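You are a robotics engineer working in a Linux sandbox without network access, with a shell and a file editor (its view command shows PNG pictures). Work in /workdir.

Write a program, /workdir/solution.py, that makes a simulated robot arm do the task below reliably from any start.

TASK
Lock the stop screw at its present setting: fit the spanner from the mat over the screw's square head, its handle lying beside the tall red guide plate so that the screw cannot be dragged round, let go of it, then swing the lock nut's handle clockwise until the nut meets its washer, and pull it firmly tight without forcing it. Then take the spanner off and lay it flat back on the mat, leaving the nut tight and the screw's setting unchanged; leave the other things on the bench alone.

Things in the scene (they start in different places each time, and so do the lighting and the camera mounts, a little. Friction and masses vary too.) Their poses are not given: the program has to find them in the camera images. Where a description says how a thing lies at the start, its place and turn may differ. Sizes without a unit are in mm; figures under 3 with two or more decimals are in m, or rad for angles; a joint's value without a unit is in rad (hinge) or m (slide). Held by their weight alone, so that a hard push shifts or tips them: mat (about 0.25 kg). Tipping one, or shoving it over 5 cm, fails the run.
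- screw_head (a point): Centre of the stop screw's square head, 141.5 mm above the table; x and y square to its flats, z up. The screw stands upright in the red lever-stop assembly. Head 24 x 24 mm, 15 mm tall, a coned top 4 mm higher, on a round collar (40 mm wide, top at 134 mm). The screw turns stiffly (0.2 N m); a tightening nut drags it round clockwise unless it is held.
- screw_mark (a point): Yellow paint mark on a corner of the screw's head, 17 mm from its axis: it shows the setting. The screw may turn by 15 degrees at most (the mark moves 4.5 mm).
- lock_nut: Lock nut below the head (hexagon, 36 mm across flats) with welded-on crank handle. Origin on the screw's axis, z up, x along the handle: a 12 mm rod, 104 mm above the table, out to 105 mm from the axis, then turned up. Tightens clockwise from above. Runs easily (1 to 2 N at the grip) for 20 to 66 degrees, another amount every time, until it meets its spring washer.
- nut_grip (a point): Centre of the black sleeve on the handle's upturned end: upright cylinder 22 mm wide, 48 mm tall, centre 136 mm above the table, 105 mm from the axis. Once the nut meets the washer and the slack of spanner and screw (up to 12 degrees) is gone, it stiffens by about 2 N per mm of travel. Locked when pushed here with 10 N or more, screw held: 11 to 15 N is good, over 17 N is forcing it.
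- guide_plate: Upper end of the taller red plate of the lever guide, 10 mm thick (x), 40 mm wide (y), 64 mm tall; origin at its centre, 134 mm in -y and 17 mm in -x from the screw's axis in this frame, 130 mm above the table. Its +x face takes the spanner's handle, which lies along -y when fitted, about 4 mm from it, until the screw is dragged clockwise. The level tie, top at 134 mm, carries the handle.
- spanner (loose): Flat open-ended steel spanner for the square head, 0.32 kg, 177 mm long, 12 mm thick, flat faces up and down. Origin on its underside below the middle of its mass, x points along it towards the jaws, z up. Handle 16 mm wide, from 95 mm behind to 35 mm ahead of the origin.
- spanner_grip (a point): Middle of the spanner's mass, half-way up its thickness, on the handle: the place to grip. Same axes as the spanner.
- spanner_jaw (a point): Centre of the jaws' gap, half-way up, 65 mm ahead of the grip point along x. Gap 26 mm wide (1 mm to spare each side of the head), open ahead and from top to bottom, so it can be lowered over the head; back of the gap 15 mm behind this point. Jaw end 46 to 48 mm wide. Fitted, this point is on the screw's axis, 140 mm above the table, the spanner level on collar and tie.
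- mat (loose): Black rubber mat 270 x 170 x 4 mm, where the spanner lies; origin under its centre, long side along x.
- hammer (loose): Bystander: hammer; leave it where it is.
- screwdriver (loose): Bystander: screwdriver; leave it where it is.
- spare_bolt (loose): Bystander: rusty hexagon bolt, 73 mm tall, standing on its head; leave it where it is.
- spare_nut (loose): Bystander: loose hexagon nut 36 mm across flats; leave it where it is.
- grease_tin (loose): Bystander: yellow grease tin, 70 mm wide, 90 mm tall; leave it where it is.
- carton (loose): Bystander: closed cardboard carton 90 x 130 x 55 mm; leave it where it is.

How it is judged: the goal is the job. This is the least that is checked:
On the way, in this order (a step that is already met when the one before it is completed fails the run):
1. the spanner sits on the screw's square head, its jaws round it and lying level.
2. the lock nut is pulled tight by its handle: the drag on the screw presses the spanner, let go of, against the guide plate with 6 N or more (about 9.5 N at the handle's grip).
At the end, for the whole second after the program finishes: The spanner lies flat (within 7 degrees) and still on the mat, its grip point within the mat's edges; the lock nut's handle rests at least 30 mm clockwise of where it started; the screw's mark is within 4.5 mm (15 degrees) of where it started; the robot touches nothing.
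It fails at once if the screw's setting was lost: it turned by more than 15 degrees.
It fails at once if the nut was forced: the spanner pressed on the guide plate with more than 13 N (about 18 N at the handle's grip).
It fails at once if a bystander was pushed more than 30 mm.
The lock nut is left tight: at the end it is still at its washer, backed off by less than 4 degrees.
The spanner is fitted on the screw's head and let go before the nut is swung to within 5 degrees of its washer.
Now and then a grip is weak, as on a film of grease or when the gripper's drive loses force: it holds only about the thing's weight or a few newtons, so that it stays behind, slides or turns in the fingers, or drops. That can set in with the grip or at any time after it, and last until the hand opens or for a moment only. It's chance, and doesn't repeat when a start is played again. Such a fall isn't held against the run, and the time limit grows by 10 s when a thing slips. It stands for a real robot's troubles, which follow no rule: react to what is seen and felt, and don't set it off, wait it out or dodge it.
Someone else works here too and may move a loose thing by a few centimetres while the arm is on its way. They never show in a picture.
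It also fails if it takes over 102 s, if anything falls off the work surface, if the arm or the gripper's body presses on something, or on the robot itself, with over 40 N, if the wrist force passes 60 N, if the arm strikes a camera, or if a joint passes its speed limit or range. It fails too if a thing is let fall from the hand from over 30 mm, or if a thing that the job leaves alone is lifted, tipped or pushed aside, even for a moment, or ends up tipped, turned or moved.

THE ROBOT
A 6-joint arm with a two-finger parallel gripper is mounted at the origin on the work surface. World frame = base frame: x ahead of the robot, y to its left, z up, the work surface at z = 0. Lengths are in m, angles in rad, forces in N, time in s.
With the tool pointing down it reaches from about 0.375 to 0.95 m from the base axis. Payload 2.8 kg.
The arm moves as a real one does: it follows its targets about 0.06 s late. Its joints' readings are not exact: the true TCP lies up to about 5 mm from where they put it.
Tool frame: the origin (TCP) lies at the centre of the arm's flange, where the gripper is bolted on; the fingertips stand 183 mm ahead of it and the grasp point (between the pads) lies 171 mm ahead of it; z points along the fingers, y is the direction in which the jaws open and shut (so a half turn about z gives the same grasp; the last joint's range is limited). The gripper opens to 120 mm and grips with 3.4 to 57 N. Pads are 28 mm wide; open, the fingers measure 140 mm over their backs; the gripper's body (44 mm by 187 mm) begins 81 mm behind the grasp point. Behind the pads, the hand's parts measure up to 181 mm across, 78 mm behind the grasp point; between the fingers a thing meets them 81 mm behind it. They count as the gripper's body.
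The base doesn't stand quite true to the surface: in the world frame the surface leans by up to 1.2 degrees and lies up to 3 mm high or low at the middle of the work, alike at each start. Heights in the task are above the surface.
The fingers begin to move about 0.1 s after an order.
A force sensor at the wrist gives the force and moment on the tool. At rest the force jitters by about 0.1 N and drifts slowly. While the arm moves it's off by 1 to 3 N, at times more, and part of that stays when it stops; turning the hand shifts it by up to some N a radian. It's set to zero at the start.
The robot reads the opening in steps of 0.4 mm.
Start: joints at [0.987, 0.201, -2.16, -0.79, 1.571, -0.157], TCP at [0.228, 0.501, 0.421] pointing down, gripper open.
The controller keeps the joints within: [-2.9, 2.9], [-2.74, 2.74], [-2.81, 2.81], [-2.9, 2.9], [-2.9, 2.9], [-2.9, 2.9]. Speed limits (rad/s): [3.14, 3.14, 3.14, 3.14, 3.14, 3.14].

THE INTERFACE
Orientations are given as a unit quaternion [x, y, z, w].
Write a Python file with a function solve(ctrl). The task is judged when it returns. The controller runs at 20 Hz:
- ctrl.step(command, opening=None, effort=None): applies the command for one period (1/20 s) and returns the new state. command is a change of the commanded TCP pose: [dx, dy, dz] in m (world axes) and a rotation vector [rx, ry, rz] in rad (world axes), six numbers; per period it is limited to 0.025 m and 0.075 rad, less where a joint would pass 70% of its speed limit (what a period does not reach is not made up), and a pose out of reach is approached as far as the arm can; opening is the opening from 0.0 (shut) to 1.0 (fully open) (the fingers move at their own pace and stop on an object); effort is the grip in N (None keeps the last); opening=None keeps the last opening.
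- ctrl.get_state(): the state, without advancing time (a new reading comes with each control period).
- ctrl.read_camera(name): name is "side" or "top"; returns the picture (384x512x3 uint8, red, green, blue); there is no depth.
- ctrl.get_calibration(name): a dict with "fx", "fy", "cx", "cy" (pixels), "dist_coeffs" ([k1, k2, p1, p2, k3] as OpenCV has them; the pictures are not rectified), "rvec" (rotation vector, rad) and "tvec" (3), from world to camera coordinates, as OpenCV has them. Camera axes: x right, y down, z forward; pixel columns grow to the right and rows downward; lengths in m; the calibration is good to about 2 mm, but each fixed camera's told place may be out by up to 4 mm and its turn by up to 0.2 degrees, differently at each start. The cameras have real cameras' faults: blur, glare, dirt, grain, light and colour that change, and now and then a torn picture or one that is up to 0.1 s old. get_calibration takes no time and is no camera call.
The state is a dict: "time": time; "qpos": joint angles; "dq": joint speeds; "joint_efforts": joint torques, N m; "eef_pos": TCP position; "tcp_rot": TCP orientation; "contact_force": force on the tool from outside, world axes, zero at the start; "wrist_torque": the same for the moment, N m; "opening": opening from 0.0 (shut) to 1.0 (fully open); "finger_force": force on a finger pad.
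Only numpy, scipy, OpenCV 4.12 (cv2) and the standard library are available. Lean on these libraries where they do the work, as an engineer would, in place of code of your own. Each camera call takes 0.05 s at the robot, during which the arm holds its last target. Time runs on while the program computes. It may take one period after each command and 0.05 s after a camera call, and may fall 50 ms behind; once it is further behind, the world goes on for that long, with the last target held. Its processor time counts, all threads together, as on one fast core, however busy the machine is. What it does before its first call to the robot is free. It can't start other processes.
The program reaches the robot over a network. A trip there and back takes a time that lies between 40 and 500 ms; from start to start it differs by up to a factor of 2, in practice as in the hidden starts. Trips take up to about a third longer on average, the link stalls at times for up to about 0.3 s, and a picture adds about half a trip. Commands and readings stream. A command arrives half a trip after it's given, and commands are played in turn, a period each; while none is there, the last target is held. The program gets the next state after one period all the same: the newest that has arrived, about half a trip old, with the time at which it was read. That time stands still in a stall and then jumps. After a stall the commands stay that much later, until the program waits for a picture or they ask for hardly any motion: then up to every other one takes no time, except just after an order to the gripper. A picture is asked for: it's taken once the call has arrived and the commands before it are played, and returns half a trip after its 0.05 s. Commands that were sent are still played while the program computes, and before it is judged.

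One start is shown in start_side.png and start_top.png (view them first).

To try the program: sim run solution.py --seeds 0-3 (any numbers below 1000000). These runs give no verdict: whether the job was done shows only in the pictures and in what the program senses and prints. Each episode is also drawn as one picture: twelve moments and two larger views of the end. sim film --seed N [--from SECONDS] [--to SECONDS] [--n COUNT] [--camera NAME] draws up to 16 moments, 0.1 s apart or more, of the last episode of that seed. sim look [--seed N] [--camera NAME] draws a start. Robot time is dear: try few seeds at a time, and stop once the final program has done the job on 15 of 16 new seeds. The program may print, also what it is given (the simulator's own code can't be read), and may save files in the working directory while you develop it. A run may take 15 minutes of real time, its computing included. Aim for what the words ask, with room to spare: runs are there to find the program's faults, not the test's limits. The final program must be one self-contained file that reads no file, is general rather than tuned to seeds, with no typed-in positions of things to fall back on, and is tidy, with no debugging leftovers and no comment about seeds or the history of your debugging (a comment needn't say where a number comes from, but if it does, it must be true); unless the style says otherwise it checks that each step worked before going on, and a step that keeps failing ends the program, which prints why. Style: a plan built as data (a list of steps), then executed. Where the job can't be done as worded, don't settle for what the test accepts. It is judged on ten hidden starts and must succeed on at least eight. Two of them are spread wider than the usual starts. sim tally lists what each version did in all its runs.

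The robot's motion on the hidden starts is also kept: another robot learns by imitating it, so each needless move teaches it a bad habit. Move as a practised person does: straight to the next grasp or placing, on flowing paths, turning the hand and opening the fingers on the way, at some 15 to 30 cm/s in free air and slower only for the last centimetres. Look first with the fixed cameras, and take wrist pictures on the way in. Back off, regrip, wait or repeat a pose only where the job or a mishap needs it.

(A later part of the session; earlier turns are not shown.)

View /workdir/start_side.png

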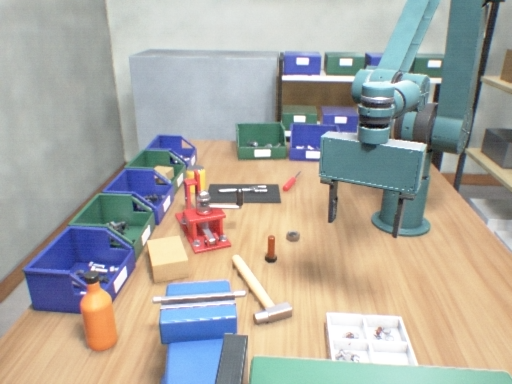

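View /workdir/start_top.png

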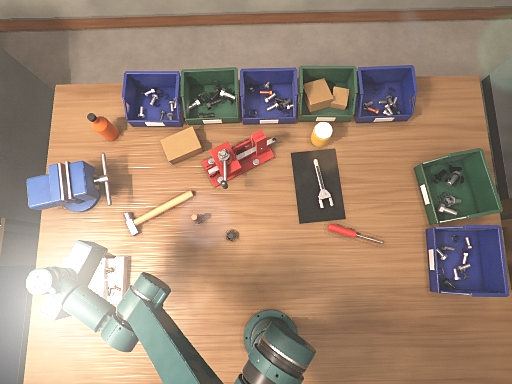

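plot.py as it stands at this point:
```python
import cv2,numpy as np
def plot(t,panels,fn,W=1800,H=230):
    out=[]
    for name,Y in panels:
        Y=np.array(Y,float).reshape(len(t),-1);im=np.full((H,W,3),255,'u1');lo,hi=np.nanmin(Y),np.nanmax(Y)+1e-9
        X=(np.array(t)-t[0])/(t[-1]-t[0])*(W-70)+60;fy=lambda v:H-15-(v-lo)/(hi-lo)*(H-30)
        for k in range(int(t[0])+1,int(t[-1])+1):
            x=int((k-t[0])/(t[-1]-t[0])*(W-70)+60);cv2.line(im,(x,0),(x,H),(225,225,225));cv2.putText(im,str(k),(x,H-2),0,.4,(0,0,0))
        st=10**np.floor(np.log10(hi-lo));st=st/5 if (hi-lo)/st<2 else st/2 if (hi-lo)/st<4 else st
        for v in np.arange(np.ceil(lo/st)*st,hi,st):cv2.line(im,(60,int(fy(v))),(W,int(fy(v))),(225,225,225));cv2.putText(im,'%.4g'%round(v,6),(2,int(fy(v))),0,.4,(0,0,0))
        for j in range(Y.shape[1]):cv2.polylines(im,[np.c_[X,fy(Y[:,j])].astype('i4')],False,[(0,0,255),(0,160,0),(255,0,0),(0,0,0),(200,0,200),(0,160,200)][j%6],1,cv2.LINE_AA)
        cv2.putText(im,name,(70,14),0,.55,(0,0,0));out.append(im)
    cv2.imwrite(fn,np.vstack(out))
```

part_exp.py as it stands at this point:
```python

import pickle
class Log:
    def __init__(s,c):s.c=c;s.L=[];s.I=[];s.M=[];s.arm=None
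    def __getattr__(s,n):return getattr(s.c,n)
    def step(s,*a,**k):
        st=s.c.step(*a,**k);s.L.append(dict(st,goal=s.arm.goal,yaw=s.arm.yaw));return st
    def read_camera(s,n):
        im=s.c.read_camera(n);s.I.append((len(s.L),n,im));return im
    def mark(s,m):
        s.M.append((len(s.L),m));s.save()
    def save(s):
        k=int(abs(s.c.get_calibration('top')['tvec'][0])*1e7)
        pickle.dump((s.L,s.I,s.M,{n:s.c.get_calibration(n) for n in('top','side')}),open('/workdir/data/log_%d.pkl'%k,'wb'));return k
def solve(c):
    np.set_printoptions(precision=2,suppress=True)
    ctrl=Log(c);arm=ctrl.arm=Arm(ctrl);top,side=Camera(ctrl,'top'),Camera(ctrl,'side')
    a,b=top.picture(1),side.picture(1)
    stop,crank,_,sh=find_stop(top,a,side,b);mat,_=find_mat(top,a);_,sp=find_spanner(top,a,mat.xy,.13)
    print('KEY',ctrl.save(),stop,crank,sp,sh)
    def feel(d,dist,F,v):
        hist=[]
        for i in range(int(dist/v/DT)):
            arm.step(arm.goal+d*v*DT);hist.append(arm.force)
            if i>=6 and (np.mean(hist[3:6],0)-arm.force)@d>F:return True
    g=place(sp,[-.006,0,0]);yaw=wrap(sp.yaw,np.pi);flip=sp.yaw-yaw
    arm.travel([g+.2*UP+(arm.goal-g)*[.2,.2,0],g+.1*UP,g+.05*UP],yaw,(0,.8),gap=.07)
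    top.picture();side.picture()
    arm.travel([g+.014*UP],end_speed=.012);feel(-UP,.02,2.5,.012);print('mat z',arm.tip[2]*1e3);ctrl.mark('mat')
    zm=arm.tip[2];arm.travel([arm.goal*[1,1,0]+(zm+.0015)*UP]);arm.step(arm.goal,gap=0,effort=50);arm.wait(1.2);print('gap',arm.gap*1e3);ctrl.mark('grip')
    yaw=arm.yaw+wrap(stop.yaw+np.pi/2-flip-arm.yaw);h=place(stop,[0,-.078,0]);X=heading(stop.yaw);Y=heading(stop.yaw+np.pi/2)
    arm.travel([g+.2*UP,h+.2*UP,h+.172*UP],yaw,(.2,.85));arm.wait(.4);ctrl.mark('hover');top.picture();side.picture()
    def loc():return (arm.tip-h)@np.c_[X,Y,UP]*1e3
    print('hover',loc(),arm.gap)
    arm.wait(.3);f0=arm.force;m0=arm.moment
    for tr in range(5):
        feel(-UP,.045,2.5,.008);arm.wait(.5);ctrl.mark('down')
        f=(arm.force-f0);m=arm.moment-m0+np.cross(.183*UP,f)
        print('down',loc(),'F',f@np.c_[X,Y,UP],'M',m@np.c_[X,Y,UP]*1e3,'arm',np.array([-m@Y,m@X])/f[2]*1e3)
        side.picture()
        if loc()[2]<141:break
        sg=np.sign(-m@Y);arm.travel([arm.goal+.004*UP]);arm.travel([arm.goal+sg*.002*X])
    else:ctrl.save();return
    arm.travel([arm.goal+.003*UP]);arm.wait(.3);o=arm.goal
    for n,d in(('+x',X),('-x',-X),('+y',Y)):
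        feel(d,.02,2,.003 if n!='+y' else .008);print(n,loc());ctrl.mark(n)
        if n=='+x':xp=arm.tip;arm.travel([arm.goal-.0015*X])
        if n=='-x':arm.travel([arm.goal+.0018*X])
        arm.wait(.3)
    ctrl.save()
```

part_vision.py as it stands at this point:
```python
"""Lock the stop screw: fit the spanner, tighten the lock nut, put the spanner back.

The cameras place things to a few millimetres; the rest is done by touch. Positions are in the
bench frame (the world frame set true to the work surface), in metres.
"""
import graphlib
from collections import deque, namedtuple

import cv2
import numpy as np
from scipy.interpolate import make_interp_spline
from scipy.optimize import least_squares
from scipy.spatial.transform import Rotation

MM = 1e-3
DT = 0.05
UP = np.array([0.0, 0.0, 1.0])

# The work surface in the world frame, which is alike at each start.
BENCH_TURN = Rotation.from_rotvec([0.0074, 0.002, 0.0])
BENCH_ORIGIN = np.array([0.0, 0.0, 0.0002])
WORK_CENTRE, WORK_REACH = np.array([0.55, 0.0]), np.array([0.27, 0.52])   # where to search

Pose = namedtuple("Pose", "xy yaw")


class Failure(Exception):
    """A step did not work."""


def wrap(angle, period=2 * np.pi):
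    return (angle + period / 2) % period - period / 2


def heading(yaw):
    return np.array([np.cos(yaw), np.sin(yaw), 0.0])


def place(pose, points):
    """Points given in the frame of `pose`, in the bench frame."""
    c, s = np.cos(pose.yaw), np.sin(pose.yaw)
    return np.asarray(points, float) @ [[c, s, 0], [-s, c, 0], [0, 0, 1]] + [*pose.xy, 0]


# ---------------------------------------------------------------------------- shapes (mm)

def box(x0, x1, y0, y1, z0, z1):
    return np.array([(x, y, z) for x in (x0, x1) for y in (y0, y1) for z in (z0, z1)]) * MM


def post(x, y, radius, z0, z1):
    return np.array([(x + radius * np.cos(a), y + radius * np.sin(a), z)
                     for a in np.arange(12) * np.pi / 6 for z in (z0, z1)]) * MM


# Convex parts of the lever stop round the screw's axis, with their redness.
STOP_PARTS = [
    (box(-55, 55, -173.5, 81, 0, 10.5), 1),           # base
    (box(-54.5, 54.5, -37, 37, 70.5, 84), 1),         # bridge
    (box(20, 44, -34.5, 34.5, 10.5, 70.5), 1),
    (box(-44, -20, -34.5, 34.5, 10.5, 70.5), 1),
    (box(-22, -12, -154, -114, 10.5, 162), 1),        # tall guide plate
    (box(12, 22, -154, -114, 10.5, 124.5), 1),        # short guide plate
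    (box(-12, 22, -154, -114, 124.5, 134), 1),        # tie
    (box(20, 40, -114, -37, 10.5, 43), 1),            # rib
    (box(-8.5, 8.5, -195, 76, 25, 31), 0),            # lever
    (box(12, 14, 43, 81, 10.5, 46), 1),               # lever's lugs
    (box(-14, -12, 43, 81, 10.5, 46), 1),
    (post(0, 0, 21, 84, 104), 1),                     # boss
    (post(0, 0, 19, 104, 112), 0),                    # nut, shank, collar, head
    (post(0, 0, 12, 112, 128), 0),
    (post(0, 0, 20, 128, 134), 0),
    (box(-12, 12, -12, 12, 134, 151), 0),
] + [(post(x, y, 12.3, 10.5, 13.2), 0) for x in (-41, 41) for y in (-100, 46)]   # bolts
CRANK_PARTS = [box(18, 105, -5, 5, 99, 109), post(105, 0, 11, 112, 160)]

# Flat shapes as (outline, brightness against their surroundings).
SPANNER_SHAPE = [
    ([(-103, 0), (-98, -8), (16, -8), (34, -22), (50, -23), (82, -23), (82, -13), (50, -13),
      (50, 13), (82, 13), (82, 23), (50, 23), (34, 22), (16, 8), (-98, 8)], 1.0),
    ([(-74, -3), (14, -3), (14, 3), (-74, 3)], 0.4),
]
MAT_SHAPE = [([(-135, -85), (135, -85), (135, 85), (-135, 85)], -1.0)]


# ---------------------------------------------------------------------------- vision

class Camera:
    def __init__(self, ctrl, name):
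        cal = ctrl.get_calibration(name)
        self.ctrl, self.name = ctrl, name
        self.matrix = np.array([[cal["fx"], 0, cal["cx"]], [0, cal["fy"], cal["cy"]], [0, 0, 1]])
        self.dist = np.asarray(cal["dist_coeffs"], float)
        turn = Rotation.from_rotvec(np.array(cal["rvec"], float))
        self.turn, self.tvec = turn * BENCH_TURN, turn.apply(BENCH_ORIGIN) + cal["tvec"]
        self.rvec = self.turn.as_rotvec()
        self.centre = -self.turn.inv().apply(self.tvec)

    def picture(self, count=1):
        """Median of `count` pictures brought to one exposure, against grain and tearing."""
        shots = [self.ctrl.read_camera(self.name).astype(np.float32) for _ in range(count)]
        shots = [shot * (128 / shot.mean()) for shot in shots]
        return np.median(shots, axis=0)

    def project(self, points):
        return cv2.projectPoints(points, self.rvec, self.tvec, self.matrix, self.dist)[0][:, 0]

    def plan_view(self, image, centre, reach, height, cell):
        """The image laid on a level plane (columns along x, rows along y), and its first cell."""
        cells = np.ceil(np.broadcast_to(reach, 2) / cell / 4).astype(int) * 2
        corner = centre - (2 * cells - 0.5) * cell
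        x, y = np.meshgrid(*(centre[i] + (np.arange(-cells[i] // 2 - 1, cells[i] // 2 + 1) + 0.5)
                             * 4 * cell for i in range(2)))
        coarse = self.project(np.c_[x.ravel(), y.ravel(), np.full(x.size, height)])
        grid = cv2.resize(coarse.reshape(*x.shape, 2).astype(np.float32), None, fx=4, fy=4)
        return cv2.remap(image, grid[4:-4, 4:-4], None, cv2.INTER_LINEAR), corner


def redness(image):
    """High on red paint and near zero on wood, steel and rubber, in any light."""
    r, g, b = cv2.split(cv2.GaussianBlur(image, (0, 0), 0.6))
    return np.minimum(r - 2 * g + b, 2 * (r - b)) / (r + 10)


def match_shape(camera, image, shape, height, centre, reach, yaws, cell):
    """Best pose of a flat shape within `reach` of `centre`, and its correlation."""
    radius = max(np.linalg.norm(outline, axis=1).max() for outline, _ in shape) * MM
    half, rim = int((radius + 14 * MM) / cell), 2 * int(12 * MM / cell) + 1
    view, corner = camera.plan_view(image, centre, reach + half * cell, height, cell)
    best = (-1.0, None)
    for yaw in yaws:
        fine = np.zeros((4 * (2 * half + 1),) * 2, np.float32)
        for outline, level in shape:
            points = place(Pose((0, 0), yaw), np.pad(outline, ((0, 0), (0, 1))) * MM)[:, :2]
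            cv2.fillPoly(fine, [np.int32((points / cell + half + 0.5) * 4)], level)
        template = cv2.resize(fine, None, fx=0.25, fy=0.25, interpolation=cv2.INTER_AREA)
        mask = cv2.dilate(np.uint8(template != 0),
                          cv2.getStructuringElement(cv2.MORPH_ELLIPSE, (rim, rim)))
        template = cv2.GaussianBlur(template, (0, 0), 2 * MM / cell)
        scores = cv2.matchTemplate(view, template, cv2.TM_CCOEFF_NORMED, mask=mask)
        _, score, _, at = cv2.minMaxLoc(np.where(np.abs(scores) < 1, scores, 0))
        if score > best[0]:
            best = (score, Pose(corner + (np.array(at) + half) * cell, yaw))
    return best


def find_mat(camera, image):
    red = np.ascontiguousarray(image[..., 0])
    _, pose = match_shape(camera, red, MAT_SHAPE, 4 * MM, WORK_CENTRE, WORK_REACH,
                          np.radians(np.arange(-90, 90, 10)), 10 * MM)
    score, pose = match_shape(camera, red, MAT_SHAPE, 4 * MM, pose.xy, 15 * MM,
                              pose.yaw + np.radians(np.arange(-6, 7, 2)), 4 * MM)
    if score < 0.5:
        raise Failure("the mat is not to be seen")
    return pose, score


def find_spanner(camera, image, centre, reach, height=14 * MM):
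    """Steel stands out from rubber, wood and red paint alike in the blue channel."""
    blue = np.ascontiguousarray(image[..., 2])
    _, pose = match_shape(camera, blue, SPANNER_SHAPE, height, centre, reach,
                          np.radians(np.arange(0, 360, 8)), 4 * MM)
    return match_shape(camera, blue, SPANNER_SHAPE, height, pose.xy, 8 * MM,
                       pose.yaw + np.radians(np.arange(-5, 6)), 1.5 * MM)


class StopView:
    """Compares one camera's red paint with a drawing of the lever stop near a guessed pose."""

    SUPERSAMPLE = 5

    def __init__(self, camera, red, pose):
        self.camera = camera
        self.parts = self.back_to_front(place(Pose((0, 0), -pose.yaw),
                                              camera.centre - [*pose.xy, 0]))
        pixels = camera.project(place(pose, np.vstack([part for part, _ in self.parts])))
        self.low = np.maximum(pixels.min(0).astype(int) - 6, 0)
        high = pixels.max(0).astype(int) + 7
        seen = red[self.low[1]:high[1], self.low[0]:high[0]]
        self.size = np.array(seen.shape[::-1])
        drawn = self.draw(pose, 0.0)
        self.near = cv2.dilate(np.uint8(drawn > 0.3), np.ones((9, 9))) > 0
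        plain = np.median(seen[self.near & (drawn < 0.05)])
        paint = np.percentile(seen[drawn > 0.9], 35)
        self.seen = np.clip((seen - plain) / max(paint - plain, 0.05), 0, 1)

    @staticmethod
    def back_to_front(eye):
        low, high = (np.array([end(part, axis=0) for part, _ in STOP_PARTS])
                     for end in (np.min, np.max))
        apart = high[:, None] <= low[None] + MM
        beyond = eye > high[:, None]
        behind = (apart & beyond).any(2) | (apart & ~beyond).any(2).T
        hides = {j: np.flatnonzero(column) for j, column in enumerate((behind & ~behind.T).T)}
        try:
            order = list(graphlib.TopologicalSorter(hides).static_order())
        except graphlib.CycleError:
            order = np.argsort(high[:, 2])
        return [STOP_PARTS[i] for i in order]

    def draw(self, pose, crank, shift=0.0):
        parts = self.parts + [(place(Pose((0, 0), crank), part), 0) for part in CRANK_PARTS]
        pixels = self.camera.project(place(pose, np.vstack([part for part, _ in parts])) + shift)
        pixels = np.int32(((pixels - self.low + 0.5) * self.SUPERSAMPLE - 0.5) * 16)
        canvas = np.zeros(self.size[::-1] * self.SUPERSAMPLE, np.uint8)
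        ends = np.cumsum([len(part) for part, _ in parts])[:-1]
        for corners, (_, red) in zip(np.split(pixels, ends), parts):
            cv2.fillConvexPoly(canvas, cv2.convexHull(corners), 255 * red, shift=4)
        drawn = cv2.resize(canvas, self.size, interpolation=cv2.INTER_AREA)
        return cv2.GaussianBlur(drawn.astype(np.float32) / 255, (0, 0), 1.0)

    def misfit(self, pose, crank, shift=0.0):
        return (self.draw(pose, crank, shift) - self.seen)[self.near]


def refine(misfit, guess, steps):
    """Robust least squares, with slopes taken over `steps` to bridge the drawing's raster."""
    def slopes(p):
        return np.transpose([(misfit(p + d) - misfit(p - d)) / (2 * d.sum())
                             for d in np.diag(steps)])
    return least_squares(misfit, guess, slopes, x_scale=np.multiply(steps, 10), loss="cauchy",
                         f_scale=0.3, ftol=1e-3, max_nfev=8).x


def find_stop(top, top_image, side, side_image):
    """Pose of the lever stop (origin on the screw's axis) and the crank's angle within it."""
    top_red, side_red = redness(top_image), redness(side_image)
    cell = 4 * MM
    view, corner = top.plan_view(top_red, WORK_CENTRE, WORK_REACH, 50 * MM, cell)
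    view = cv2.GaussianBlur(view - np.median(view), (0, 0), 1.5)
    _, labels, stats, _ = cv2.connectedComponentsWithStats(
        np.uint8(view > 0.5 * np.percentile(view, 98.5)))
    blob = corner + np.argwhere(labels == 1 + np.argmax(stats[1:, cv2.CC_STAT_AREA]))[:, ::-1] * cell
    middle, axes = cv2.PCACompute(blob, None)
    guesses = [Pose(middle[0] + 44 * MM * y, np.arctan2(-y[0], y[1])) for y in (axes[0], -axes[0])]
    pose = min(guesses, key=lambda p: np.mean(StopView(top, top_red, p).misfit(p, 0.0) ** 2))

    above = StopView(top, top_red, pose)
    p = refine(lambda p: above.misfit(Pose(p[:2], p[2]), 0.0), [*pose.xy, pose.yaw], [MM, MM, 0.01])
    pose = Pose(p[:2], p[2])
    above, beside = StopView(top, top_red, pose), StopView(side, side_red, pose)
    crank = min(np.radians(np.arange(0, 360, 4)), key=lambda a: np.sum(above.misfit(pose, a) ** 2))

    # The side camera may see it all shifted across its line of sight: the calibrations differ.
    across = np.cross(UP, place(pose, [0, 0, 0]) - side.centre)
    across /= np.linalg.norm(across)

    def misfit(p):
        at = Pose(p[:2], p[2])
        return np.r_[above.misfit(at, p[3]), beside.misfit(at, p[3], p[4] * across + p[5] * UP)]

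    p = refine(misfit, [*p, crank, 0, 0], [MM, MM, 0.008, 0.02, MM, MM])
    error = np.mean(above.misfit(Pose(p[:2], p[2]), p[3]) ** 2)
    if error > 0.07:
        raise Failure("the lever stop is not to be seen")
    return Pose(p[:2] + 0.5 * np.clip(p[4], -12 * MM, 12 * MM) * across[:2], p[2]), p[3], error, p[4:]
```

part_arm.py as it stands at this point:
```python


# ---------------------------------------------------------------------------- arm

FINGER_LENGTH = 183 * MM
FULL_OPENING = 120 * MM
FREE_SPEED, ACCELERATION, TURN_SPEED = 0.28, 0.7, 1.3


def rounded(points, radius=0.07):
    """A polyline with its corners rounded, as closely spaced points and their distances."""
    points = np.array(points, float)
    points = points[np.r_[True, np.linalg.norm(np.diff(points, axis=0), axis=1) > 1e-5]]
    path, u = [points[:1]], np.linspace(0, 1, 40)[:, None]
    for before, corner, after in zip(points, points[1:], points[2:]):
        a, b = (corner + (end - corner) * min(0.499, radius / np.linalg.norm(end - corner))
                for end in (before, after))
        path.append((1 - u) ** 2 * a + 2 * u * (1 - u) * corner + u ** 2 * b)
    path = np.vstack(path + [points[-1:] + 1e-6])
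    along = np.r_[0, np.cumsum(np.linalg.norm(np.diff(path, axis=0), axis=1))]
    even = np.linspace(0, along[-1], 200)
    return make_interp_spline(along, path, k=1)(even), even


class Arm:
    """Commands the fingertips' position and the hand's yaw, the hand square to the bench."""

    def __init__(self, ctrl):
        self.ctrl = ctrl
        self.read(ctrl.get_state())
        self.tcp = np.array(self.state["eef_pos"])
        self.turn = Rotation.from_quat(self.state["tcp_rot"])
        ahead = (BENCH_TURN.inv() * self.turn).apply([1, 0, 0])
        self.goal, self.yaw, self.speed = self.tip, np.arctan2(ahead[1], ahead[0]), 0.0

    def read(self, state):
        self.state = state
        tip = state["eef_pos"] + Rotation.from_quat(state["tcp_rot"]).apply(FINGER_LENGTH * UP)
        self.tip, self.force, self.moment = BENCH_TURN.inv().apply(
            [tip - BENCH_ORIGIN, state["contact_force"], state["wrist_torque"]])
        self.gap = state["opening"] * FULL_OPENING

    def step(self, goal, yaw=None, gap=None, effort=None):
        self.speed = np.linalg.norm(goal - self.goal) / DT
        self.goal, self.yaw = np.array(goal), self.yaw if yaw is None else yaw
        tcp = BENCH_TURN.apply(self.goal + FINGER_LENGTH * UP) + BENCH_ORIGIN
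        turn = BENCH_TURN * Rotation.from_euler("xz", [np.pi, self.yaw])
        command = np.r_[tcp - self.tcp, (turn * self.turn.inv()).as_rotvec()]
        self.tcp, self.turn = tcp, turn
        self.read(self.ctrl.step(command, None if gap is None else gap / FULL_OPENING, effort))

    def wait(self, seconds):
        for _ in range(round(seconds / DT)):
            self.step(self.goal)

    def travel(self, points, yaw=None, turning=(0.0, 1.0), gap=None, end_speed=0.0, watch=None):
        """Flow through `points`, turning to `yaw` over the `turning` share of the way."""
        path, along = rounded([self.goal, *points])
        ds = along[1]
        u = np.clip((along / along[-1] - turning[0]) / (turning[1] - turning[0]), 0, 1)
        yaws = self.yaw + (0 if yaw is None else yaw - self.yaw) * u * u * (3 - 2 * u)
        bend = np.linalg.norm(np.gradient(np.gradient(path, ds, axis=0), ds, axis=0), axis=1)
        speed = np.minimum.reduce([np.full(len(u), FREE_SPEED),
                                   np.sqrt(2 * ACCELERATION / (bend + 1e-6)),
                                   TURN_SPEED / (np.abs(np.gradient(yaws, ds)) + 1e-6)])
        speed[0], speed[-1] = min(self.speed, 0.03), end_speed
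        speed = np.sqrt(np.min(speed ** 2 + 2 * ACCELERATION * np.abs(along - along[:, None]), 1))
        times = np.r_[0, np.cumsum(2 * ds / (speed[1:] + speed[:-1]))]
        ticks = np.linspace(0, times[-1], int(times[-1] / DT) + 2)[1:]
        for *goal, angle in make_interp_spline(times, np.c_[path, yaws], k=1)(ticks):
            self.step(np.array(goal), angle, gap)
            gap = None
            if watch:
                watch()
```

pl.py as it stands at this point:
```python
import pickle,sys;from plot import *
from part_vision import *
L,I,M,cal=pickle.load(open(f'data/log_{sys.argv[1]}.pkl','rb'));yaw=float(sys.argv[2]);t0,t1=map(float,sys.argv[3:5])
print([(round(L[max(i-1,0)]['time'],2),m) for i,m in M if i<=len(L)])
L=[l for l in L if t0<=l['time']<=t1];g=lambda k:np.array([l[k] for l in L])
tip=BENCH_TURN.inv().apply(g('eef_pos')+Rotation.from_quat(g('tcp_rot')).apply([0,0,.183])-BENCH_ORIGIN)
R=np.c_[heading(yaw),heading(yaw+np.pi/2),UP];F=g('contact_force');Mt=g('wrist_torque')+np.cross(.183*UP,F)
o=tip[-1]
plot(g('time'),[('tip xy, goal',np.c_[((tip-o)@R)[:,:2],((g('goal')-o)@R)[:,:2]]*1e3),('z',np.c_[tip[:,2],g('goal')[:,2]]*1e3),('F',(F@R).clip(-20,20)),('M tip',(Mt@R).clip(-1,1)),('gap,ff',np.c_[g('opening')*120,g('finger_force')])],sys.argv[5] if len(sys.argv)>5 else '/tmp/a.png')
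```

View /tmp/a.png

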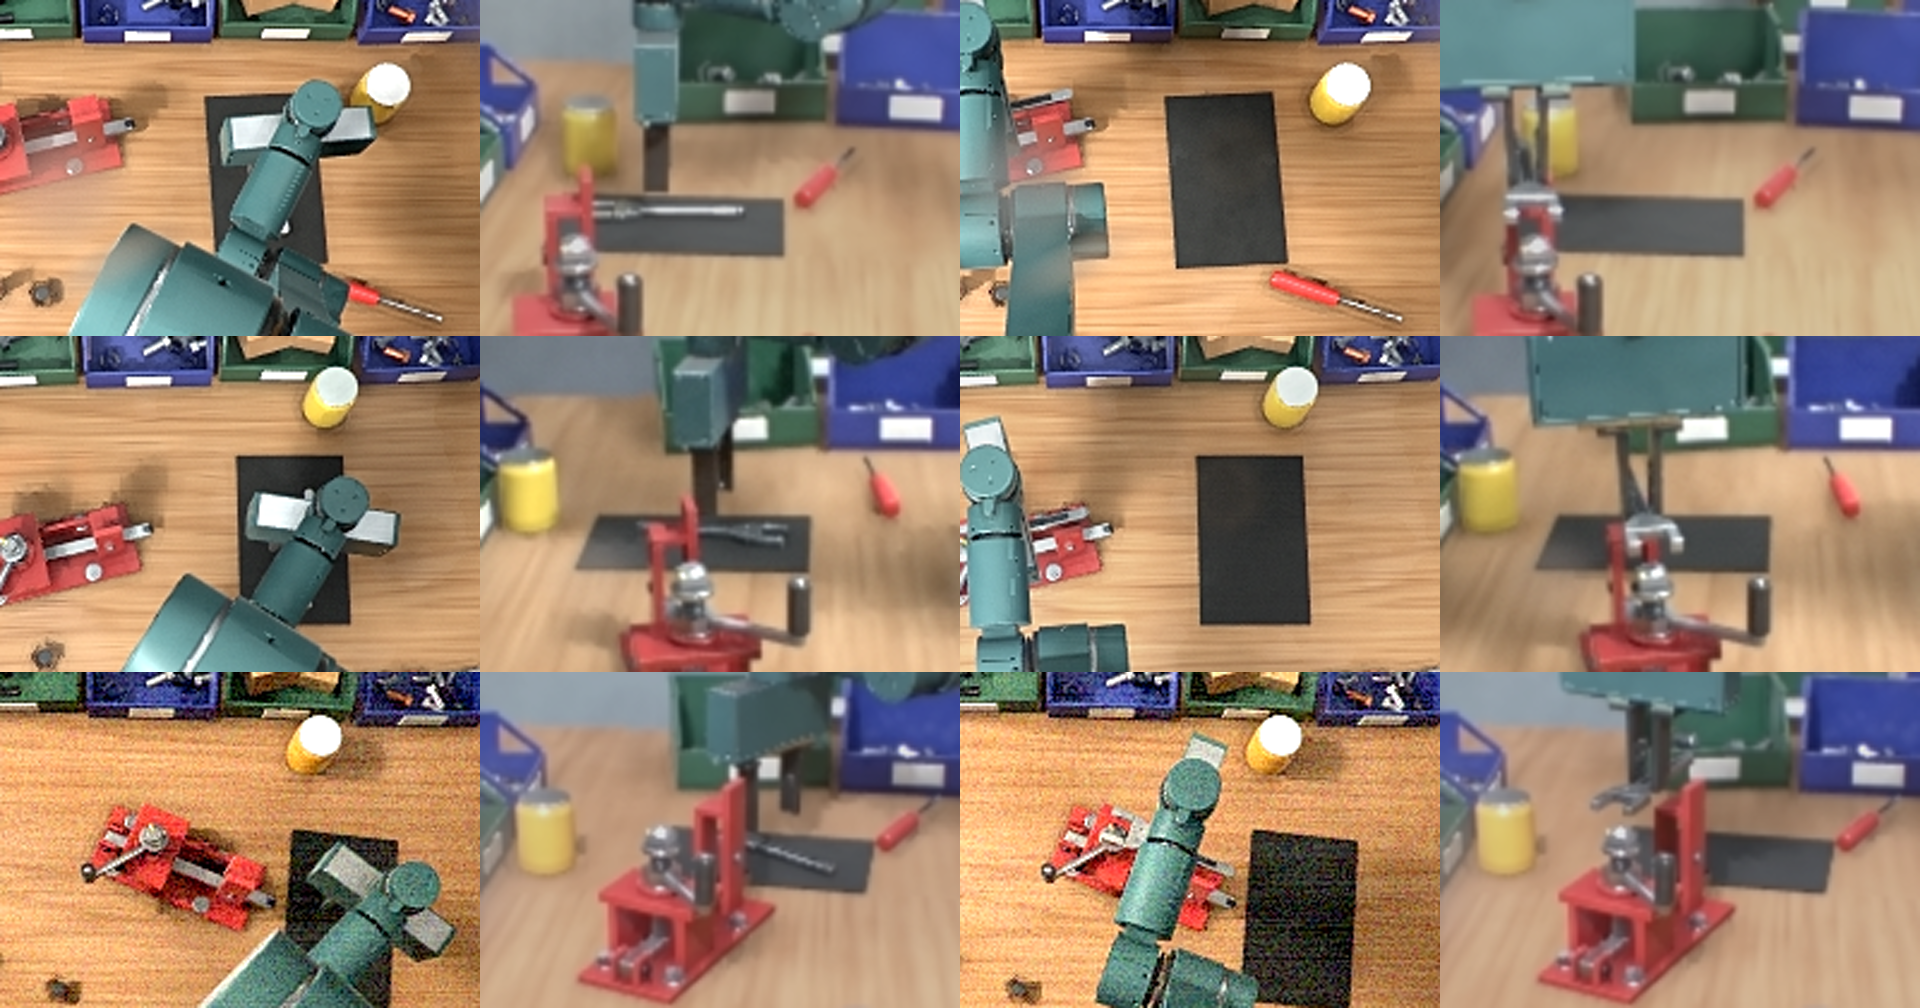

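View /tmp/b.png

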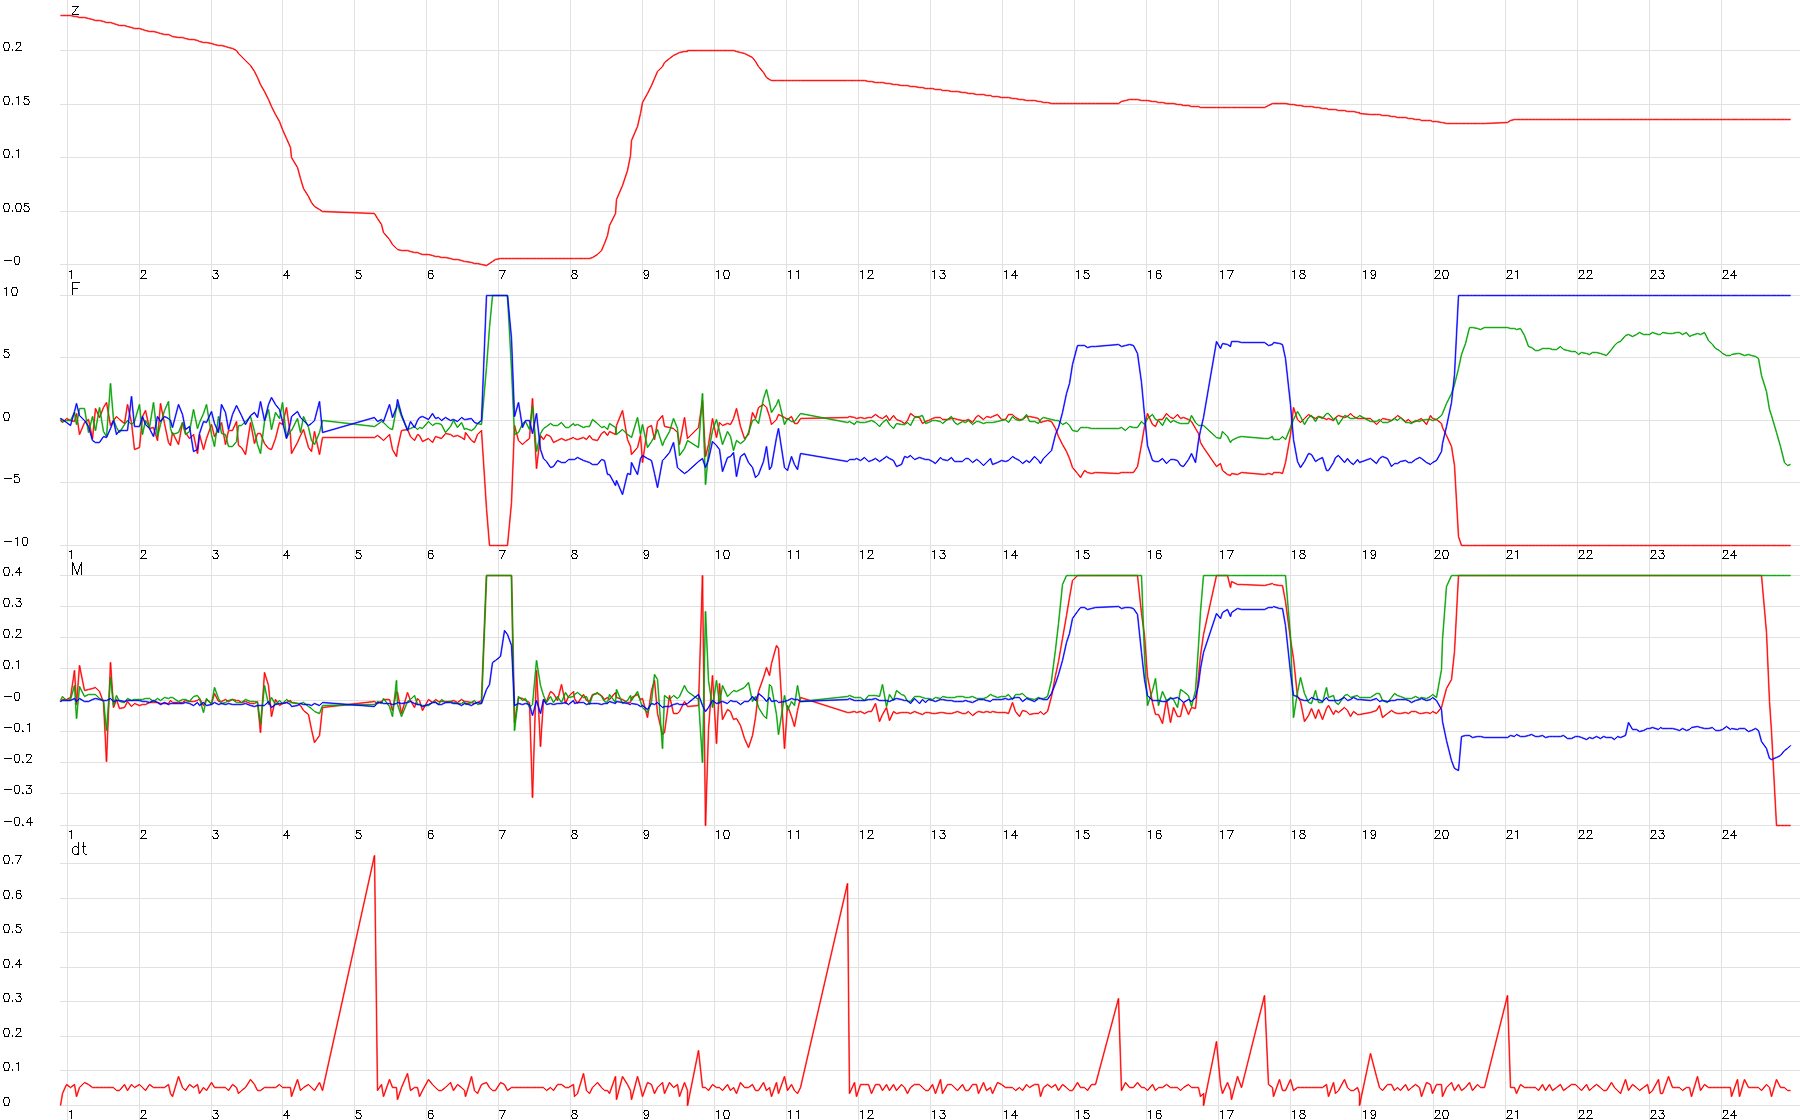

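```bash
cd /workdir; python3 - <<'E'
s=open('part_exp.py').read()
a=s.index("    top.picture();side.picture()\n    arm.travel([g+.014");b=s.index("    yaw=arm.yaw+wrap")
s=s[:a]+"    arm.travel([g+.014*UP],end_speed=.02);arm.travel([g+.0055*UP]);arm.wait(.2);arm.step(arm.goal,gap=0,effort=57);arm.wait(.8);print('gap',arm.gap*1e3,arm.tip[2])\n"+s[b:]
a=s.index("    arm.wait(.3);f0=arm.force")
s=s[:a]+'''    B=np.c_[X,Y,UP]
    for off in (9,7.5,6,4.5,3,1.5,0,-1.5,-3,-4.5,-6,-7.5):
        arm.travel([arm.goal*[1,1,0]+.165*UP,h+off*MM*X+.165*UP,h+off*MM*X+.158*UP],end_speed=.006);H=[];z1=None
        for i in range(70):
            arm.step(arm.goal-.0003*UP);H.append(np.r_[arm.force@B,arm.moment@B,loc()])
            if i>9:
                d=H[-1]-np.mean(H[5:10],0)
                if z1 is None and np.linalg.norm(d[3:6])>.08:z1=loc()
                if d[2]>2.5 or loc()[2]<146:break
        arm.wait(.25);G=[]
        for i in range(5):arm.wait(.05);G.append(np.r_[arm.force@B,arm.moment@B,loc()])
        d=np.mean(G,0)-np.mean(H[5:10],0);print(off,'first',z1,'at',loc(),'F',d[:3],'M',d[3:6],'x',round((-.208*d[0]-d[4])/d[2]*1e3,1),'y',round((d[3]-.208*d[1])/d[2]*1e3,1))
        ctrl.mark(off)
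'''
open('part_exp2.py','w').write(s)
E
cat part_vision.py part_arm.py part_exp2.py > exp.py; sim run exp.py --seeds 3
```

```text
seed 3: ran (39.39 s, 0.28 s of it while the program computed)
  peaks (forces smoothed over 0.04 s; joint_speed as a share of its limit): {'wrist_N': 26.21, 'joint_speed': 0.52}
  printed:
    KEY 167492 Pose(xy=array([0.61, 0.09]), yaw=np.float64(-0.00025307630788562636)) 2.4149760059356296 Pose(xy=array([ 0.51, -0.2 ]), yaw=np.float64(3.4033920413889427)) [-0.  0.]
    gap 15.68454363757495 0.006418017313130539
    hover [  0.96  -0.17 173.59] 0.01568454363757495
    9 first [  9.33  -1.06 155.79] at [ 10.28  -1.04 154.46] F [-4.01 -0.05  6.64] M [0.47 0.95 0.29] x -17.5 y 71.9
    7.5 first [  7.85  -0.62 155.68] at [  8.25  -0.63 154.17] F [-2.9  -1.99  8.26] M [0.2  0.76 0.25] x -18.7 y 74.9
    6 first [  6.2   -0.2  155.63] at [  6.59  -0.18 154.25] F [-2.09 -0.8   6.11] M [0.24 0.55 0.18] x -18.1 y 66.5
    4.5 first [  4.87  -0.61 154.86] at [  5.17  -0.54 152.32] F [-3.29 -0.89  8.44] M [0.48 0.79 0.25] x -13.0 y 78.9
    3 first [  3.22  -0.54 152.7 ] at [  3.44  -0.62 151.05] F [-2.28 -0.21  5.83] M [0.44 0.55 0.17] x -13.5 y 82.8
    1.5 first None at [  1.55  -0.86 144.9 ] F [0.12 0.03 0.23] M [ 0.01 -0.    0.  ] x -97.6 y 5.9
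    0 first None at [  0.05  -0.55 144.59] F [-0.24  0.05  0.22] M [-0.01 -0.    0.  ] x 239.9 y -80.2
    -1.5 first [ -1.04  -0.28 151.78] at [ -0.76  -0.32 150.47] F [-1.49 -1.13  5.94] M [0.2  0.22 0.09] x 14.8 y 73.8
    -3 first [ -2.6   -0.9  153.58] at [ -2.02  -0.61 150.98] F [ 2.42 -0.27  4.94] M [ 0.29 -0.58 -0.19] x 15.3 y 69.1
    -4.5 first [ -4.96  -0.41 156.18] at [ -4.7   -0.34 153.54] F [-7.15 -1.59  5.79] M [0.33 1.39 0.12] x 16.9 y 114.0
    -6 first [ -4.89  -0.63 157.97] at [ -4.78  -1.07 154.06] F [-0.72 -1.47  6.11] M [0.14 0.12 0.05] x 4.7 y 73.5
    -7.5 first [ -5.57  -0.54 158.52] at [ -5.38  -1.   148.98] F [-4.4  -2.95  4.96] M [-0.04  0.83  0.05] x 18.2 y 116.8
seed 3 drawn, picture: /workdir/pics/film_21_3.png
1 run
```

```bash
cd /workdir; python3 - <<'E'
s=open('part_vision.py').read()
s=s.replace("    return pose, score\n","    return pose\n").replace(", p[3], error, p[4:]",", p[3]")
s=s.replace("def find_mat(camera, image):","def find_mat(camera, image, centre=WORK_CENTRE, reach=WORK_REACH):").replace("4 * MM, WORK_CENTRE, WORK_REACH,\n                          np.radians(np.arange(-90","4 * MM, centre, reach,\n                          np.radians(np.arange(-90")
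s=s.replace('''class StopView:''','''def spanner_unmoved(camera, before, after, spanner):
    """Whether two pictures show the same thing at and round the spanner's place."""
    corners = camera.project(place(spanner, box(-125, 105, -25, 25, 4, 16)))
    mask = np.zeros(before.shape[:2], np.uint8)
    cv2.fillConvexPoly(mask, cv2.convexHull(np.int32(corners + 0.5)), 1)
    blues = [image[..., 2] for image in (before, after)]
    details = [(cv2.GaussianBlur(b, (0, 0), 0.8) - cv2.GaussianBlur(b, (0, 0), 2.5))[mask > 0]
               for b in blues]
    return np.corrcoef(details)[0, 1]


class StopView:''')
open('part_vision.py','w').write(s)
s=open('part_arm.py').read()
s=s.replace("self.goal, self.yaw, self.speed = self.tip, np.arctan2(ahead[1], ahead[0]), 0.0","self.goal, self.yaw, self.stride = self.tip, np.arctan2(ahead[1], ahead[0]), np.zeros(3)")
s=s.replace("self.speed = np.linalg.norm(goal - self.goal) / DT","self.stride = goal - self.goal").replace("min(self.speed, 0.03)","min(np.linalg.norm(self.stride) / DT, 0.04)")
s=s.replace("""        self.ctrl = ctrl
        self.read(""","""        self.ctrl = ctrl
        self.recent = deque(maxlen=6)
        self.read(""")
s=s.replace("""        self.gap = state""","""        self.recent.append(np.r_[self.force, self.moment])
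        self.gap = state""")
s=s.replace("""            if watch:
                watch()
""","""            if watch:
                watch()

    def brake(self):
        while np.linalg.norm(self.stride) > 0.5 * MM:
            self.step(self.goal + 0.6 * self.stride)

    def creep(self, direction, lead, speed=0.02):
        \"\"\"A period's advance that keeps the target at most `lead` ahead of the last reading.

        This bounds the force of an unforeseen contact however late the readings come.
        \"\"\"
        return direction * np.clip(lead - (self.goal - self.tip) @ direction, 0, speed * DT)

    def grip(self, gap, effort):
        \"\"\"Order the fingers to `gap` and wait until they have come to rest.\"\"\"
        gaps, start = [], self.gap
        self.step(self.goal, gap=gap, effort=effort)
        for _ in range(30):
            self.step(self.goal)
            gaps.append(self.gap)
            arrived = abs(self.gap - gap) < 2 * MM
            stopped = len(gaps) > 2 and np.ptp(gaps[-3:]) < 0.5 * MM and abs(self.gap - start) > MM
            if arrived or stopped and self.state["finger_force"] > 1:
                return


class Touch:
    \"\"\"Force and moment on the hand in axes turned by `yaw`, less what was read while it was free.\"\"\"

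    def __init__(self, arm, yaw):
        self.arm, self.zero = arm, np.mean(arm.recent, axis=0)
        self.axes = np.array([heading(yaw), heading(yaw + np.pi / 2), UP])

    def read(self, periods=1):
        wrench = np.mean(list(self.arm.recent)[-periods:], axis=0) - self.zero
        return self.axes @ wrench[:3], self.axes @ wrench[3:]
""")
open('part_arm.py','w').write(s)
E
cat > part_job.py <<'E'


# ---------------------------------------------------------------------------- the job

SENSOR_HEIGHT = 208 * MM      # from the fingertips up to the point the moment is read about
MAT_TOP, SEAT, SHOULDER, HEAD_TOP, PLATE_TOP = 4 * MM, 134 * MM, 149 * MM, 153 * MM, 162 * MM
CARRY_HEIGHT = 195 * MM
TIP_CLEARANCE = 2 * MM        # fingertips above the spanner's underside
GRIP_BEHIND = 4 * MM          # pads behind the grip point, clear of the jaw end's flanks
JAW_AHEAD = 65 * MM + GRIP_BEHIND
HANDLE_WIDTH = 16 * MM
CRANK_RADIUS = 105 * MM
TIGHT_FORCE = 13.0
FIRM, LIGHT = 57.0, 12.0


class Job:
    """What is known of the bench, and the steps of the job. A step that fails raises Failure."""

    def __init__(self, ctrl):
        self.arm = Arm(ctrl)
        self.top, self.side = Camera(ctrl, "top"), Camera(ctrl, "side")

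    def check_held(self):
        if abs(self.arm.gap - HANDLE_WIDTH) > 3 * MM:
            raise Failure("the spanner is not held by its handle")

    def hand_yaw(self, yaw):
        """The hand's yaw nearest the present one that lines the pads up with `yaw`."""
        return self.arm.yaw + wrap(yaw - self.arm.yaw, np.pi)

    def over_the_stop(self, point, low):
        """Corners of a path from `point` up to carrying height and towards the guide plate."""
        way = place(self.stop, [0, -134 * MM, 0]) - point * [1, 1, 0]
        free = np.clip(np.linalg.norm(way) - 0.19, 0, 0.12)
        if free < 0.04:
            return [point * [1, 1, 0] + CARRY_HEIGHT * UP]
        return [point * [1, 1, 0] + low * UP,
                point * [1, 1, 0] + free * way / np.linalg.norm(way) + CARRY_HEIGHT * UP]

    def survey(self):
        top_image, self.side_image = self.top.picture(3), self.side.picture(3)
        self.stop, self.crank = find_stop(self.top, top_image, self.side, self.side_image)
        self.mat = find_mat(self.top, top_image)
        score, self.spanner = find_spanner(self.top, top_image, self.mat.xy, 0.13)
        if score < 0.6:
            raise Failure("the spanner is not to be seen")

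    def pick_up(self):
        arm = self.arm
        spot = place(self.spanner, [-GRIP_BEHIND, 0, 0])
        yaw = wrap(self.spanner.yaw, np.pi)
        arm.travel([*self.over_the_stop(spot, 0.11)[::-1], spot + 45 * MM * UP], yaw, (0, 0.8),
                   gap=70 * MM)
        print("unmoved", spanner_unmoved(self.side, self.side_image, self.side.picture(), self.spanner))
        arm.travel([spot + 17 * MM * UP], end_speed=0.02)
        touch = Touch(arm, yaw)
        while arm.goal[2] > MAT_TOP + TIP_CLEARANCE - 0.5 * MM:
            arm.step(arm.goal + arm.creep(-UP, 3.5 * MM, 0.015))
            if touch.read()[0][2] > 4:
                raise Failure("a finger landed on something")
        arm.grip(0, FIRM)
        self.check_held()
        self.turned = self.spanner.yaw - yaw
        self.hang = arm.tip[2] - MAT_TOP

    def carry_to_screw(self):
        arm = self.arm
        spot = place(self.stop, [1.5 * MM, -JAW_AHEAD - 6 * MM, 0])
        yaw = wrap(self.stop.yaw + np.pi / 2 - self.turned)
        arm.travel([*self.over_the_stop(arm.goal, 0.11), spot + CARRY_HEIGHT * UP,
                    spot + (PLATE_TOP + 8 * MM) * UP], yaw, (0.2, 0.9), end_speed=0.015,
                   watch=self.check_held)

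    def lower_over_head(self):
        """Press down lightly; while one jaw bears on the head, slide towards that jaw."""
        arm = self.arm
        for _ in range(9):
            arm.step(arm.goal - 0.6 * MM * UP)
        self.touch = touch = Touch(arm, self.stop.yaw)
        print("zero", touch.axes @ touch.zero[:3], touch.axes @ touch.zero[3:])
        sideways, evidence = touch.axes[0], 0.0
        for _ in range(240):
            self.check_held()
            height = arm.tip[2] - self.hang
            if arm.goal[2] - self.hang < SEAT + 0.5 * MM:
                return
            force, moment = touch.read(2)
            push = force[0]
            if force[2] > 2 and height > SHOULDER - 5 * MM:
                evidence = 0.8 * evidence - SENSOR_HEIGHT * force[0] - moment[1]
                push += 0.9 * np.sign(evidence) * force[2]
            slide = np.clip(np.sign(push) * max(abs(push) - 0.6, 0) * 1.1 * MM, -0.006, 0.006)
            near_top = SHOULDER - 3 * MM < height < HEAD_TOP + 3 * MM
            arm.step(arm.goal + slide * DT * sideways + arm.creep(-UP, (2.6 if near_top else 4.5) * MM))
        raise Failure("the jaws do not go down over the head")

    def push_home(self):
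        """The back of the gap meeting the head shows that the jaws are round it."""
        arm, touch = self.arm, self.touch
        start = arm.tip
        while (arm.tip - start) @ touch.axes[1] < 24 * MM:
            self.check_held()
            force, _ = touch.read(2)
            if force[1] < -3:
                print("home", touch.axes @ (arm.tip - place(self.stop, [0, -JAW_AHEAD + 3 * MM, SEAT + self.hang])) * 1e3, force)
                arm.travel([arm.goal - ((arm.goal - arm.tip) @ touch.axes[1] + 2.5 * MM) * touch.axes[1]])
                return
            arm.step(arm.goal + arm.creep(touch.axes[1], 4 * MM) + 0.05 * MM * force[0] * touch.axes[0])
        raise Failure("the head is not between the jaws")

    def let_go(self):
        arm = self.arm
        arm.grip(46 * MM, FIRM)
        self.seated = arm.tip * [1, 1, 0]
        self.seated_yaw = arm.yaw

    def on_crank(self, angle):
        return place(self.stop, CRANK_RADIUS * heading(angle) + 122 * MM * UP)

    def take_crank(self):
        arm = self.arm
        spot = self.on_crank(self.crank)
        yaw = self.hand_yaw(self.stop.yaw + self.crank)
        arm.travel([arm.goal * [1, 1, 0] + 0.2 * UP, spot * [1, 1, 0] + 0.2 * UP, spot], yaw, (0.2, 0.75))
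        arm.grip(25 * MM, FIRM)

    def tighten(self):
        arm = self.arm
        angle, yaw_offset = self.crank, arm.yaw - self.crank
        bias, stride = deque(maxlen=10), 0.0
        while self.crank - angle < np.radians(100):
            arm_angle = angle + wrap(np.arctan2(*(arm.tip[:2] - self.stop.xy)[::-1]) - self.stop.yaw - angle)
            outward, backward = heading(self.stop.yaw + arm_angle), heading(self.stop.yaw + arm_angle + np.pi / 2)
            by_moment = arm.moment @ outward / (SENSOR_HEIGHT - 12 * MM)
            if by_moment < 5 or not bias:
                bias.append(arm.force @ backward - by_moment)
            pull = arm.force @ backward - np.mean(bias)
            if pull > TIGHT_FORCE - 0.7:
                print("tight", pull, by_moment, np.degrees(self.crank - angle), arm.gap, arm.force @ outward)
                break
            lead = (arm_angle - angle) * CRANK_RADIUS
            room = (TIGHT_FORCE - pull) / 1.4 * MM + 0.3 * MM * pull - lead
            sure = (np.radians(20) - (self.crank - angle)) * CRANK_RADIUS
            stride = min(max(0.7 * room, 0.3 * sure, 0.1 * MM * (room > -2 * MM)), stride + MM, 5 * MM)
            angle -= stride / CRANK_RADIUS
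            arm.step(self.on_crank(angle), angle + yaw_offset)
        else:
            raise Failure("the nut does not come tight")
        arm.wait(0.2)
        print("held", arm.force @ backward - np.mean(bias))
        arm.grip(46 * MM, FIRM)
        print("free", arm.force @ backward - np.mean(bias))

    def take_off(self):
        arm = self.arm
        across = heading(self.stop.yaw)
        spot = self.seated - 1.5 * MM * across
        arm.travel([arm.goal * [1, 1, 0] + 0.2 * UP, spot + 0.2 * UP, spot + (SEAT + TIP_CLEARANCE) * UP],
                   self.seated_yaw - np.radians(1), (0.25, 0.8))
        self.mat = find_mat(self.top, self.top.picture(), self.mat.xy, 0.07)
        touch = Touch(arm, self.stop.yaw)
        arm.grip(0, FIRM)
        self.check_held()
        self.hang = arm.tip[2] - SEAT
        print("regrip", touch.read(2), self.hang)
        while arm.goal[2] < HEAD_TOP + self.hang:
            force, _ = touch.read(2)
            arm.step(arm.goal + arm.creep(UP, 9 * MM, 0.04) + 0.05 * MM * force[0] * across)
            self.check_held()

    def lay_down(self):
        arm = self.arm
        yaw = wrap(self.mat.yaw, np.pi)
        spot = place(Pose(self.mat.xy, yaw + self.turned), [6 * MM, 0, 0])
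        arm.travel([arm.goal * [1, 1, 0] + CARRY_HEIGHT * UP, *self.over_the_stop(spot, 0.11)[::-1],
                    spot + (MAT_TOP + self.hang + 14 * MM) * UP], yaw, (0.15, 0.75), end_speed=0.015,
                   watch=self.check_held)
        for _ in range(8):
            arm.step(arm.goal - 0.6 * MM * UP)
        touch = Touch(arm, yaw)
        while touch.read()[0][2] < 2.5:
            self.check_held()
            arm.step(arm.goal + arm.creep(-UP, 2.8 * MM))
        print("laid", (arm.tip[2] - self.hang) * 1e3)
        arm.travel([arm.goal * [1, 1, 0] + arm.tip[2] * UP])
        arm.grip(50 * MM, FIRM)
        arm.travel([arm.goal + 0.07 * UP])


PLAN = [Job.survey, Job.pick_up, Job.carry_to_screw, Job.lower_over_head, Job.push_home, Job.let_go,
        Job.take_crank, Job.tighten, Job.take_off, Job.lay_down]


def solve(ctrl):
    job = Job(ctrl)
    for step in PLAN:
        try:
            step(job)
        except Failure as why:
            print(step.__name__, why)
            job.arm.brake()
            return
E
cat > part_log.py <<'E'

import pickle,time as _t
class Log:
    def __init__(s,c):
        s.c=c;s.job=None;s.cal={n:c.get_calibration(n) for n in('top','side')}
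        s.k='%d_%d'%(int(abs(s.cal['top']['tvec'][0])*1e7),_t.time()%1e5);s.f=open('/workdir/data/run_%s.pkl'%s.k,'wb');s.put('cal',s.cal);print('KEY',s.k)
    def put(s,*a):pickle.dump(a,s.f);s.f.flush()
    def __getattr__(s,n):return getattr(s.c,n)
    def step(s,*a,**k):
        st=s.c.step(*a,**k);s.put('s',dict(st,goal=s.job.arm.goal,yaw=s.job.arm.yaw));return st
    def read_camera(s,n):
        im=s.c.read_camera(n);s.put('i',n,im);return im
_solve=solve
def solve(c):
    np.set_printoptions(precision=2,suppress=True);log=Log(c);init=Job.__init__;import sys
    def new(j,ctrl):log.job=j;init(j,ctrl)
    Job.__init__=new;names={n for n in vars(Job) if n[0]!='_'}-{'check_held','hand_yaw','over_the_stop','on_crank'}
    st=log.step;last=[None]
    def step(*a,**k):
        f=sys._getframe(1);n=None
        while f:
            if f.f_code.co_name in names:n=f.f_code.co_name
            f=f.f_back
        if n!=last[0]:last[0]=n;log.put('m',n,{k:tuple(v) if isinstance(v,Pose) else v for k,v in vars(log.job).items() if isinstance(v,(Pose,float))})
        return st(*a,**k)
    log.step=step
    try:_solve(log)
    finally:Job.__init__=init
E
cat > pl.py <<'E'
import pickle,sys,glob;from plot import *
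from part_vision import *
def rd(k):
    f=open(sorted(glob.glob(f'/workdir/data/run_{k}*.pkl'))[-1],'rb');L=[];I=[];M=[]
    while 1:
        try:r=pickle.load(f)
        except EOFError:break
        if r[0]=='s':L.append(r[1])
        elif r[0]=='i':I.append((len(L),*r[1:]))
        elif r[0]=='m':M.append((len(L),*r[1:]))
        else:cal=r[1]
    return L,I,M,cal
def tips(L):
    g=lambda k:np.array([l[k] for l in L])
    return BENCH_TURN.inv().apply(g('eef_pos')+Rotation.from_quat(g('tcp_rot')).apply([0,0,.183])-BENCH_ORIGIN)
if __name__=='__main__':
    L,I,M,cal=rd(sys.argv[1]);t0,t1=map(float,sys.argv[2:4]);xy,yaw=M[0][2]['stop']
    print([(round(L[min(i,len(L)-1)]['time'],1),m) for i,m,_ in M])
    L=[l for l in L if t0<=l['time']<=t1];g=lambda k:np.array([l[k] for l in L]);tip=tips(L)
    R=np.c_[heading(yaw),heading(yaw+np.pi/2),UP];o=tip[-1]
    plot(g('time'),[('tip xy, goal',np.c_[((tip-o)@R)[:,:2],((g('goal')-o)@R)[:,:2]]*1e3),('z',np.c_[tip[:,2],g('goal')[:,2]]*1e3),('F',(g('contact_force')@R).clip(-25,25)),('M',(g('wrist_torque')@R).clip(-3,3)),('gap,ff',np.c_[g('opening')*120,g('finger_force')])],sys.argv[4] if len(sys.argv)>4 else '/tmp/a.png')
E
cat > go.sh <<'E'
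cat part_vision.py part_arm.py part_job.py > solution.py; cat solution.py part_log.py > exp.py; sim run exp.py --seeds $1
E
bash go.sh 0-2
```

```text
seed 0: ran (31.07 s, 0.34 s of it while the program computed)
  peaks (forces smoothed over 0.04 s; joint_speed as a share of its limit): {'wrist_N': 38.15, 'joint_speed': 0.38}
  printed:
    KEY 18144_24418
    unmoved 0.9673993520213164
    zero [-2.53  0.52 -3.78] [-0.02  0.08  0.01]
    home [-1.57 -8.28  0.3 ] [-7.07 -3.02 10.6 ]
    tight 12.420550088268246 13.740972425692608 41.46216530487711 0.02516822118587608 0.27675684715145377
    held 12.66334263408288
    free -0.05034971881483763
    regrip (array([ 8.82,  0.65, -4.8 ]), array([-0.01, -1.93, -0.2 ])) 0.004174204488903155
    laid 6.17573329873566
seed 1: ran (29.24 s, 0.38 s of it while the program computed)
  peaks (forces smoothed over 0.04 s; joint_speed as a share of its limit): {'wrist_N': 21.31, 'joint_speed': 0.57}
  printed:
    KEY 214879_24418
    unmoved 0.9114977801060482
    zero [-3.18  3.5  -3.12] [-0.01  0.02 -0.07]
    home [ 1.58 -6.29  0.67] [ 0.3  -4.71  0.88]
    tight 12.520865905579612 12.223907390030915 47.48529475687524 0.02516822118587608 0.8863371348584903
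    held 12.82539278366557
    free 1.001975837017293
    regrip (array([-4.64,  2.28,  6.46]), array([ 0.23,  0.93, -0.05])) 0.0036994866680984395
    laid 3.7476916329076873
seed 2: ran (32.91 s, 0.34 s of it while the program computed)
  peaks (forces smoothed over 0.04 s; joint_speed as a share of its limit): {'wrist_N': 19.03, 'joint_speed': 0.38}
  printed:
    KEY 91214_24418
    unmoved 0.8566551444925874
    zero [ 0.25 -0.42 -3.75] [-0.06 -0.01 -0.  ]
    home [-4.56 -3.66  0.9 ] [-2.98 -4.04  1.13]
    tight 12.479744653457832 12.961314070242391 48.24642766794682 0.02516822118587608 -1.6362961202300412
    held 12.596640007460579
    free 0.3741734587894944
    regrip (array([-12.23,  -0.08,  14.15]), array([-0.04,  2.62,  0.36])) 0.0027162606050327998
    laid 14.303171255980372
seed 0 drawn, picture: /workdir/pics/film_24_0.png
seed 1 drawn, picture: /workdir/pics/film_24_1.png
seed 2 drawn, picture: /workdir/pics/film_24_2.png
3 run
```

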